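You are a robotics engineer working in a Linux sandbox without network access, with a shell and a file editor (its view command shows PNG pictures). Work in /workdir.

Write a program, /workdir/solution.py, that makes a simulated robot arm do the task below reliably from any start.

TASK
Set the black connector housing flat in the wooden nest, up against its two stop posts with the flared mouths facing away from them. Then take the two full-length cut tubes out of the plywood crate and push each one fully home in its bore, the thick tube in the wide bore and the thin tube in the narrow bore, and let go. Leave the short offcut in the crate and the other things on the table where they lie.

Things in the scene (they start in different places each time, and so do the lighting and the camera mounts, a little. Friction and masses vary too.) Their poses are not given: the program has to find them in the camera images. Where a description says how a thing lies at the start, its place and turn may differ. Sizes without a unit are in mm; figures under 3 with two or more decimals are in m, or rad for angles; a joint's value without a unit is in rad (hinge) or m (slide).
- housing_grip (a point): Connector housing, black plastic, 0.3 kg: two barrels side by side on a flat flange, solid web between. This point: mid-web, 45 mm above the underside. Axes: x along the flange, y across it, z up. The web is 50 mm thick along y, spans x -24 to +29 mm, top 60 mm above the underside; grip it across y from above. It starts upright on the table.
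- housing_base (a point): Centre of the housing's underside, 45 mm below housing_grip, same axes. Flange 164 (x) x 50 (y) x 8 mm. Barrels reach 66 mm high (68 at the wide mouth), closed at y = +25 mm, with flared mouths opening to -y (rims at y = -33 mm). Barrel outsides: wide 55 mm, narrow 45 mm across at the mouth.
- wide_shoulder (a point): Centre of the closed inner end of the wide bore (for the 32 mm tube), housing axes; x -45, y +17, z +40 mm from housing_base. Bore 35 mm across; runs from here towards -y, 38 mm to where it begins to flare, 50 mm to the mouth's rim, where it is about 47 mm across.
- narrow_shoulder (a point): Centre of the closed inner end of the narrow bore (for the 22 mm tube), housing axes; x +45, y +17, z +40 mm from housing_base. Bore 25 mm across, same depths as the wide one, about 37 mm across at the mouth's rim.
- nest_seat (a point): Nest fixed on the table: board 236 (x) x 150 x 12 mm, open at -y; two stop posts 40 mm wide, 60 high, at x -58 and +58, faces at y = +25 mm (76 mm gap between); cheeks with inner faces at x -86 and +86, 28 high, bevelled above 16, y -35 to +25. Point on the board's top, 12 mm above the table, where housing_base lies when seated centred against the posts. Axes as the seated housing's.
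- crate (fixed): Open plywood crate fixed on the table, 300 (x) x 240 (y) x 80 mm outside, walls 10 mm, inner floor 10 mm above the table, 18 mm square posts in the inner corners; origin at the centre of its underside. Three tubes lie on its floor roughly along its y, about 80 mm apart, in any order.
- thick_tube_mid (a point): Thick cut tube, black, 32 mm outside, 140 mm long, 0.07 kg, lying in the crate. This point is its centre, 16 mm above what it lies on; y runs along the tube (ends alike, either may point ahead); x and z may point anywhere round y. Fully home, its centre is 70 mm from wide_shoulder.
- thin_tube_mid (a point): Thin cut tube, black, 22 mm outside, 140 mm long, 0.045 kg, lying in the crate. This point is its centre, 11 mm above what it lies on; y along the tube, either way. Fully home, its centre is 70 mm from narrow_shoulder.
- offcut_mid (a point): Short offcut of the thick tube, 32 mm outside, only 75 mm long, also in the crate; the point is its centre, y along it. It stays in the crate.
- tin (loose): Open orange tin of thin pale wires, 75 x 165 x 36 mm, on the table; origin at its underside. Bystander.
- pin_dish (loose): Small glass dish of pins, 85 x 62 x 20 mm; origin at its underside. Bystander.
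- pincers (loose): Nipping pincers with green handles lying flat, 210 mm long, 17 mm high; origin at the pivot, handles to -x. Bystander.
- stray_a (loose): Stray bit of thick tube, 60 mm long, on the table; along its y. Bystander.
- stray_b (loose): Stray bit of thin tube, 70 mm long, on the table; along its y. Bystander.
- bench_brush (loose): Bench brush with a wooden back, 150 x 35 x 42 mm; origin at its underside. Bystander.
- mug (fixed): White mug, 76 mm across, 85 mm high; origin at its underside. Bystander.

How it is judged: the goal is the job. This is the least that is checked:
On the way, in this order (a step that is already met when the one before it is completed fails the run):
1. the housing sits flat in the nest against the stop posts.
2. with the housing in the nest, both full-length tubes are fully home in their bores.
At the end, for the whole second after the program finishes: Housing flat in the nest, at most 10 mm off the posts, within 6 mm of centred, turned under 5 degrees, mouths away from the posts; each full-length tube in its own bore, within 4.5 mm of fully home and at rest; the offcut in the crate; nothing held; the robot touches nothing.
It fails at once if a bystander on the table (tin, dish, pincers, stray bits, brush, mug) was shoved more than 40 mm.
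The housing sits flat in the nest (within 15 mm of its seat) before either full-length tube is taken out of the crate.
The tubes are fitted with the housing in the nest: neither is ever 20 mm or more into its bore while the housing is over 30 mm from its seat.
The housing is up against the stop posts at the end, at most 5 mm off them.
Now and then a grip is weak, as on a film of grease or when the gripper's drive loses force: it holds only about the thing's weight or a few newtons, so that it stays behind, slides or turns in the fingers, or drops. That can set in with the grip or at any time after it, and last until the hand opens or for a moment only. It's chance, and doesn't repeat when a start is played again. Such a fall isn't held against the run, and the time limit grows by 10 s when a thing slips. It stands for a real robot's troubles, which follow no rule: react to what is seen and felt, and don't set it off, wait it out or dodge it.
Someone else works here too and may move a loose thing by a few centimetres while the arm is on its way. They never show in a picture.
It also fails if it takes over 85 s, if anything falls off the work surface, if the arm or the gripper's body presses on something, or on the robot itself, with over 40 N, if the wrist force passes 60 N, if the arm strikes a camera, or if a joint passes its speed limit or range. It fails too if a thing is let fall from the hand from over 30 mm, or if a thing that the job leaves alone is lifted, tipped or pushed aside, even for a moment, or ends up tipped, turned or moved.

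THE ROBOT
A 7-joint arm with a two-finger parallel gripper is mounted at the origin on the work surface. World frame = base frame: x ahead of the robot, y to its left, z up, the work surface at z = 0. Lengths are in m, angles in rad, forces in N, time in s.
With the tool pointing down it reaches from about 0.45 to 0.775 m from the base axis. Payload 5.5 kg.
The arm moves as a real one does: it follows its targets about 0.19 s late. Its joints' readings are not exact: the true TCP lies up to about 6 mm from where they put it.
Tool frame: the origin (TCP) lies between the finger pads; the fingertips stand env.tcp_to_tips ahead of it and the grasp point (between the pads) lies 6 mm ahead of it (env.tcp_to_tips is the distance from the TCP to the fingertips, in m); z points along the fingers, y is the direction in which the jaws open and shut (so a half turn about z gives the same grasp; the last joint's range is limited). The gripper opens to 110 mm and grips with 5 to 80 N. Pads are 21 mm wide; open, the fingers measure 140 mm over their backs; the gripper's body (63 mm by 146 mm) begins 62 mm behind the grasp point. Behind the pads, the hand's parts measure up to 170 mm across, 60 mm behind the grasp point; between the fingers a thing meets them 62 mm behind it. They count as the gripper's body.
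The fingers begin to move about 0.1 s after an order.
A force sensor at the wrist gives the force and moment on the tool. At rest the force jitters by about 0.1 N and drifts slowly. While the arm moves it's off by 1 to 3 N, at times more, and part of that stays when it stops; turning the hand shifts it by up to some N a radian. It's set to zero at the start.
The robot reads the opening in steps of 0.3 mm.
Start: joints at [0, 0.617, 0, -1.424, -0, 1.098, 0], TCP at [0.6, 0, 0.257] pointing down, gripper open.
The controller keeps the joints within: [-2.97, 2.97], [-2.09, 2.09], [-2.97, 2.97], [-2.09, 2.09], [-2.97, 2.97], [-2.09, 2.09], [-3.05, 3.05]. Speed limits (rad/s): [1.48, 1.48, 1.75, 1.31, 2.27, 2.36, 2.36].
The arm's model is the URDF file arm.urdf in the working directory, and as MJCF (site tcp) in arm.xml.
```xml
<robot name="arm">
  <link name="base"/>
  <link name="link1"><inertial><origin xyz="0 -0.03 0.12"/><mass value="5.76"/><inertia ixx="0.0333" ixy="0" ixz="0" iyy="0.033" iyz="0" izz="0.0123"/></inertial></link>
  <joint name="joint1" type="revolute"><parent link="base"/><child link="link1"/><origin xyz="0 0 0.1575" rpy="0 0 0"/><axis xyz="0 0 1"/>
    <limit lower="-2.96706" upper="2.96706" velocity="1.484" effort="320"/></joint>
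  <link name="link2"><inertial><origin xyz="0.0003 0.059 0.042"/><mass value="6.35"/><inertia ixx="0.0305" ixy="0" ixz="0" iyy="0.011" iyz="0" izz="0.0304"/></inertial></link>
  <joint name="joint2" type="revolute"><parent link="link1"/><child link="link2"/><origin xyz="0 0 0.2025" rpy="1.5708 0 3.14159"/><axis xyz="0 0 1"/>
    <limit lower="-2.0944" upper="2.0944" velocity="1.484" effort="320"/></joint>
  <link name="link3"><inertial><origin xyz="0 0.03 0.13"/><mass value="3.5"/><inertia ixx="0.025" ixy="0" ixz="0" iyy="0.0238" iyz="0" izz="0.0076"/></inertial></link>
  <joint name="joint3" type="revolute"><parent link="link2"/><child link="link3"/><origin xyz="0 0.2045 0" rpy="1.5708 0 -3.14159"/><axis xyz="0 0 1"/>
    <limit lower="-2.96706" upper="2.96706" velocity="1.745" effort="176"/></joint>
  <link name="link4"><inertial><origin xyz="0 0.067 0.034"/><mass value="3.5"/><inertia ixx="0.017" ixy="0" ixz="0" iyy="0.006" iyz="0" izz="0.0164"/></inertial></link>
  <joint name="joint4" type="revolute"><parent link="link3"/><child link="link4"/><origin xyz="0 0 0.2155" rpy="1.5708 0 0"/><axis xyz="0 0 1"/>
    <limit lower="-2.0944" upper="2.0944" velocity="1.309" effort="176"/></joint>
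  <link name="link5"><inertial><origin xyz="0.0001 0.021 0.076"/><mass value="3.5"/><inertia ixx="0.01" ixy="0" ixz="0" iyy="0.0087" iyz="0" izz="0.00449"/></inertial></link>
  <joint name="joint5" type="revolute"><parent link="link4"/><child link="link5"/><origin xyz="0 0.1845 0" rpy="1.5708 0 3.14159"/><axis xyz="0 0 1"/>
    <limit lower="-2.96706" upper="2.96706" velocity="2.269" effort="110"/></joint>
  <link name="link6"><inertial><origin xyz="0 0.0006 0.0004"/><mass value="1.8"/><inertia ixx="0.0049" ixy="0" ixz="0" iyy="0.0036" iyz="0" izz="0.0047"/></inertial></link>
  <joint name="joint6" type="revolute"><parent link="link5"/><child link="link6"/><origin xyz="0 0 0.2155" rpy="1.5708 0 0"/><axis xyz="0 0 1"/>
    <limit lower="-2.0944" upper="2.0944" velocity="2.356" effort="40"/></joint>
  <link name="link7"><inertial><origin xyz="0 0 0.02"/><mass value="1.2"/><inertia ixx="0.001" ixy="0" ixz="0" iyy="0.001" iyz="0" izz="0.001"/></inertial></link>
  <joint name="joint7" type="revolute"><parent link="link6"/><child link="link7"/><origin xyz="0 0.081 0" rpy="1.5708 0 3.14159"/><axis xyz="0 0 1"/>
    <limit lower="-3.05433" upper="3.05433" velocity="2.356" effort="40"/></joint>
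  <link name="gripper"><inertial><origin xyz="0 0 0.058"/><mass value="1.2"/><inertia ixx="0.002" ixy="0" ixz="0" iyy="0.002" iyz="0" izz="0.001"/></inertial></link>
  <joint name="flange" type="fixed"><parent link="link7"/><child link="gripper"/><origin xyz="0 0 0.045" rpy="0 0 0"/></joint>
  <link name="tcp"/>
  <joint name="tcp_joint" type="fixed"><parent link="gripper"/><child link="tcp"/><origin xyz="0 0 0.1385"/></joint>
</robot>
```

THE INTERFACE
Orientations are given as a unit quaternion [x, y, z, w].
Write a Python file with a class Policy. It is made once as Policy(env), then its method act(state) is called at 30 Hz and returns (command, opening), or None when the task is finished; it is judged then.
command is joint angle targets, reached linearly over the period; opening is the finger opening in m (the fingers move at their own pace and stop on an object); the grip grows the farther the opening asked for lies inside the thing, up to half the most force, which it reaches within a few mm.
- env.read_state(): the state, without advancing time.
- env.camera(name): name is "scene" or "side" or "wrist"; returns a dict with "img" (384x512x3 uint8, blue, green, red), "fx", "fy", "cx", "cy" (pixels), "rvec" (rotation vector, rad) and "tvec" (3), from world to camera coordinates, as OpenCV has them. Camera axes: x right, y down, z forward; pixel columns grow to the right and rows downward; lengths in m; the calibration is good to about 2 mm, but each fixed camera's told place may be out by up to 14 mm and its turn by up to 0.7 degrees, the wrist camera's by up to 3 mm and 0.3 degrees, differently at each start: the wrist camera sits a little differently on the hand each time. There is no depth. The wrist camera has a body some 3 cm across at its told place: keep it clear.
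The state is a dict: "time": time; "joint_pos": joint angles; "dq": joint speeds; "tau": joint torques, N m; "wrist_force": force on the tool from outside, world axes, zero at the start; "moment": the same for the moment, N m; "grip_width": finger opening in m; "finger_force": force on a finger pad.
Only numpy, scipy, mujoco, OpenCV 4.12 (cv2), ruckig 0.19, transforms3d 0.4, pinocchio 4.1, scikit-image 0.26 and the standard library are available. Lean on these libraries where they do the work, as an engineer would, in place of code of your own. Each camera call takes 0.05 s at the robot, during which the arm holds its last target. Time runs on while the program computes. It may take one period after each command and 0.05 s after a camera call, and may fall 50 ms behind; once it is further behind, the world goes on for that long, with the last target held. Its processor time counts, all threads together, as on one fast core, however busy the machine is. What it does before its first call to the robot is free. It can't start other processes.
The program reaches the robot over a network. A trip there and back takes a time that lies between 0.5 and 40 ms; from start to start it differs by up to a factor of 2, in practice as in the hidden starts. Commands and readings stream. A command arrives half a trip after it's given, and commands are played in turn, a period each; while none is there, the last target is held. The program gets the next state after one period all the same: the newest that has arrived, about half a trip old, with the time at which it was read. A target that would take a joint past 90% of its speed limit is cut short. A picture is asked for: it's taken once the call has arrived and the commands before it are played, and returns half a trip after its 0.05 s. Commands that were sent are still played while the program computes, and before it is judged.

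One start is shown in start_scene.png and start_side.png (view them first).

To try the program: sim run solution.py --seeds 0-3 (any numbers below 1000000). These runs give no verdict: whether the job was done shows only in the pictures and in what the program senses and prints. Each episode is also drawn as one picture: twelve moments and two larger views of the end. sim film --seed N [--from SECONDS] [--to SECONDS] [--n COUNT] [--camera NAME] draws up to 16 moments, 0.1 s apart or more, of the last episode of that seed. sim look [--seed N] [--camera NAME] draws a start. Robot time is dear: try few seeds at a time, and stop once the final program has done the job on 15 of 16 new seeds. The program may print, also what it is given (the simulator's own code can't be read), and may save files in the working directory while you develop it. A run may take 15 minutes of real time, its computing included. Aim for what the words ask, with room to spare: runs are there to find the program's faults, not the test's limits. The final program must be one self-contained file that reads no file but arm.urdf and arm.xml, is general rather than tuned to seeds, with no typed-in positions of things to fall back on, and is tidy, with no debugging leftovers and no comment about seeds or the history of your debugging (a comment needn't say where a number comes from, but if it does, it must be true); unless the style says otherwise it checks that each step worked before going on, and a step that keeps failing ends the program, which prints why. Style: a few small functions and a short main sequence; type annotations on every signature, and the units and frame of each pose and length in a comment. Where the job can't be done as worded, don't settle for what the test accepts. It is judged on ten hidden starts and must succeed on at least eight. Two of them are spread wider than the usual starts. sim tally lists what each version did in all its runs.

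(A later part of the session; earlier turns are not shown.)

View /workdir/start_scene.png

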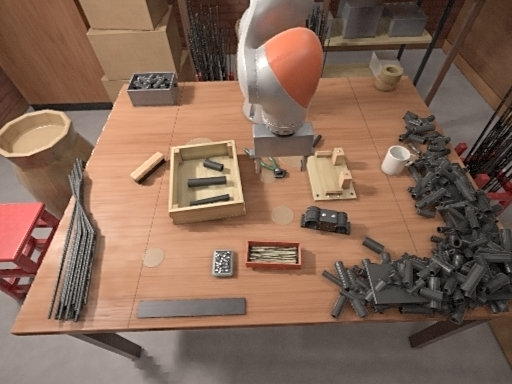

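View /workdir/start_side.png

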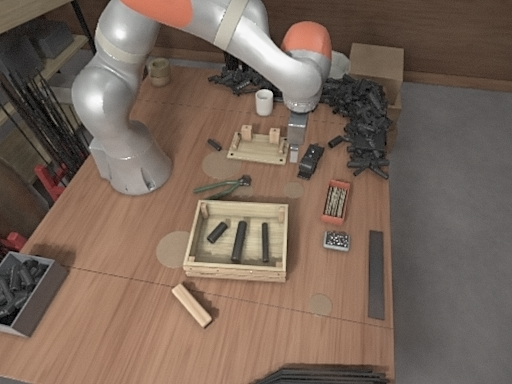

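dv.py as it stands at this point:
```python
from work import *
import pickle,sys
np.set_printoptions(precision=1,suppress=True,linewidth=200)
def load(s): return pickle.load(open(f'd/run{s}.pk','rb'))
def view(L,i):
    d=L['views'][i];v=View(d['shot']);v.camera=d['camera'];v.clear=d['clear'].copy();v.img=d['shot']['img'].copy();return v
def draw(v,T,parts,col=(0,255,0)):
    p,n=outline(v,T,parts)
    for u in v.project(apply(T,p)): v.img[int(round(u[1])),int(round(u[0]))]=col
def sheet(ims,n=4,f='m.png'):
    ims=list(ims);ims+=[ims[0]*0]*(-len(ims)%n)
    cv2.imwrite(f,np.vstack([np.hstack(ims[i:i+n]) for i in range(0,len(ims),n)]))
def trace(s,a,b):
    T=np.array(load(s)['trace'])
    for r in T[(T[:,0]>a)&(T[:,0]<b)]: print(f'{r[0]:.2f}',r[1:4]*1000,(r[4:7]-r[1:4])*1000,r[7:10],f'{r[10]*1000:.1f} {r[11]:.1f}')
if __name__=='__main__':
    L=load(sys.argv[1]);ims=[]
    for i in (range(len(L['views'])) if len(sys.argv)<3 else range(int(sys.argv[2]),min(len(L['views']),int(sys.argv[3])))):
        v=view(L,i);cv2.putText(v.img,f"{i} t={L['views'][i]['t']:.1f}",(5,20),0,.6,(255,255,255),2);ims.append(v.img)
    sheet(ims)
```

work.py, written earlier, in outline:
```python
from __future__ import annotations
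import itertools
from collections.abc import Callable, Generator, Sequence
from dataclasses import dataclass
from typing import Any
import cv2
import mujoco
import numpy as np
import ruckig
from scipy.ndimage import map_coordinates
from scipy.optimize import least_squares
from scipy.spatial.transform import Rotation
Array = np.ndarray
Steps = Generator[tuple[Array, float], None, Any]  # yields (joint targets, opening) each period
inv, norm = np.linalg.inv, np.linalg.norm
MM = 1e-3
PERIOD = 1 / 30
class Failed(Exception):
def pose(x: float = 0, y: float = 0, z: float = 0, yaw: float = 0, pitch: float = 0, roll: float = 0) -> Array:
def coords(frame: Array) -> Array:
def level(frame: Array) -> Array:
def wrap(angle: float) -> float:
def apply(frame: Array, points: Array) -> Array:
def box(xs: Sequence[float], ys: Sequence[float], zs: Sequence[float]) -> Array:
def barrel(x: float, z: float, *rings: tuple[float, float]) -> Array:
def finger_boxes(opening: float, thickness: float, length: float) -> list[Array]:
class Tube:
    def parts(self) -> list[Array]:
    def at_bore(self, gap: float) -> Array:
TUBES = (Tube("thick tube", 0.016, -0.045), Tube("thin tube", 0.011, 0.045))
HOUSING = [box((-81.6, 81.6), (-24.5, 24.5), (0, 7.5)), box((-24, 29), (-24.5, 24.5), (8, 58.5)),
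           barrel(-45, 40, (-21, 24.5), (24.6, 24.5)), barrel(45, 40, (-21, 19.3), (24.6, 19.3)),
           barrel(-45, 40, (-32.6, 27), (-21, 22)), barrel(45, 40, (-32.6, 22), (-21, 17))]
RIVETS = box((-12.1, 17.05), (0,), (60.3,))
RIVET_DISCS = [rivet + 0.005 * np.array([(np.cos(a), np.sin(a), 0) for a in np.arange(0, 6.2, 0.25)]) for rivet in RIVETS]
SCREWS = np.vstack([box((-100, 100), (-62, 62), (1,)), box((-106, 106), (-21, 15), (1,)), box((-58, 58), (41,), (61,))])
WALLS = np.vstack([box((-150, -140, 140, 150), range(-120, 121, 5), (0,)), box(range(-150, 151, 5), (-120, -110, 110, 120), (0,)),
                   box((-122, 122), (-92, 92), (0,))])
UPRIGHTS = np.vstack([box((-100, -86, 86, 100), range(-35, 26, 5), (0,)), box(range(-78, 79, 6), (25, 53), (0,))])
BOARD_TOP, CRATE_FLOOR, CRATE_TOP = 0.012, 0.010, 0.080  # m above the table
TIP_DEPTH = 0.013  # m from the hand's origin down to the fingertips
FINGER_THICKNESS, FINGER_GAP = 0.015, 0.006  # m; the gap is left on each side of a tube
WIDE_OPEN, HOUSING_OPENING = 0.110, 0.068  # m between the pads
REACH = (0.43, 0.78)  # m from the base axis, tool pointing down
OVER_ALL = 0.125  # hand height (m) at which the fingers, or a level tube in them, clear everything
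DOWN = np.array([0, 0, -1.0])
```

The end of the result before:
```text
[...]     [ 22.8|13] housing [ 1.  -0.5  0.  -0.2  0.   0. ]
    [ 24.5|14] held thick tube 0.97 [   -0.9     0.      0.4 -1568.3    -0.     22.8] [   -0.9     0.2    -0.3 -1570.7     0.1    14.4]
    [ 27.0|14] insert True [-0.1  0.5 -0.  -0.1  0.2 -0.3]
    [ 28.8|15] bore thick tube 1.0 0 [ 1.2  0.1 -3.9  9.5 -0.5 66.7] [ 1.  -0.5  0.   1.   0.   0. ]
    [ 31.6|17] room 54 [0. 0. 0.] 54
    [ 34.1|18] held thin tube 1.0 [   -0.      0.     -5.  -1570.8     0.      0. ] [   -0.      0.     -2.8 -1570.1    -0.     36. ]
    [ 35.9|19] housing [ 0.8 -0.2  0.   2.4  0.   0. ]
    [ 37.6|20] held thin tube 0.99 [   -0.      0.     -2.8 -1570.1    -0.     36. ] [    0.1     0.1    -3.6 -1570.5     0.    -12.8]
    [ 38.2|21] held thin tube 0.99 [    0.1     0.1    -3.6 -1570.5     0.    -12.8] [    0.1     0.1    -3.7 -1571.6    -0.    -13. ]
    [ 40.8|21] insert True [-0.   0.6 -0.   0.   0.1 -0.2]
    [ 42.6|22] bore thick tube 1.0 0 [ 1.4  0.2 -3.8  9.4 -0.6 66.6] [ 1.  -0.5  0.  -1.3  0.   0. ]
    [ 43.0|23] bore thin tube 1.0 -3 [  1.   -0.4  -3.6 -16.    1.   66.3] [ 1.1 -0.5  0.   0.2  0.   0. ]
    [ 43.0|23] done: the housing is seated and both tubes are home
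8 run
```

```bash
cd /workdir; cat > t7.py <<'E'
from dv import *
import work
work.print=lambda *a:None
def flatpose(v,nest):
    old=work.fit_housing
    work.fit_housing=lambda v,g,s:(g,old(v,g,s)[1])
    h=see_housing(v,nest);work.fit_housing=old;return h
ims=[]
for s,i in ((6,9),(8,9),(11,9),(7,9),(9,6),(13,6)):
    L=load(s);v=view(L,i);h=flatpose(v,L['site'][1]);f,sh=fit_housing(v,h,(0.005, 0.005, 0.004, 0.03, 0.08, 0.08));print(coords(inv(h)@f)*1000,sh,fit_housing(v,h,[3e-4]*3+[3e-3]*3)[1])
    im=cv2.resize(v.img,None,fx=3,fy=3,interpolation=cv2.INTER_CUBIC)
    for T,col in ((h,(0,255,0)),(f,(0,0,255))):
        p,n=outline(v,T,HOUSING)
        for u in v.project(apply(T,p)): cv2.circle(im,tuple(np.rint(u*3+1).astype(int)),1,col,-1)
    ims.append(im[150:1150,450:1130])
sheet(ims,3)
E
python t7.py
```

View /workdir/m.png

```text
[  4.6   0.4  -1.9  -1.6 -83.    3.7] 0.845679012345679 0.9877300613496932
[  3.7   0.2  -2.   -0.1 -71.2  -0.9] 0.9090909090909091 0.9625
[  3.7   1.3  -1.4   2.2 -70.8  19.8] 0.8375 0.9620253164556962
[  0.7   0.5  -0.6  -0.5 -16.1   5.3] 0.949685534591195 0.9371069182389937
[-2.   0.4 -1.  -0.7 23.1  5.7] 0.9808917197452229 0.930379746835443
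[  1.1   0.5  -1.5  -4.5 -28.4   6.3] 0.8930817610062893 0.7770700636942676
```

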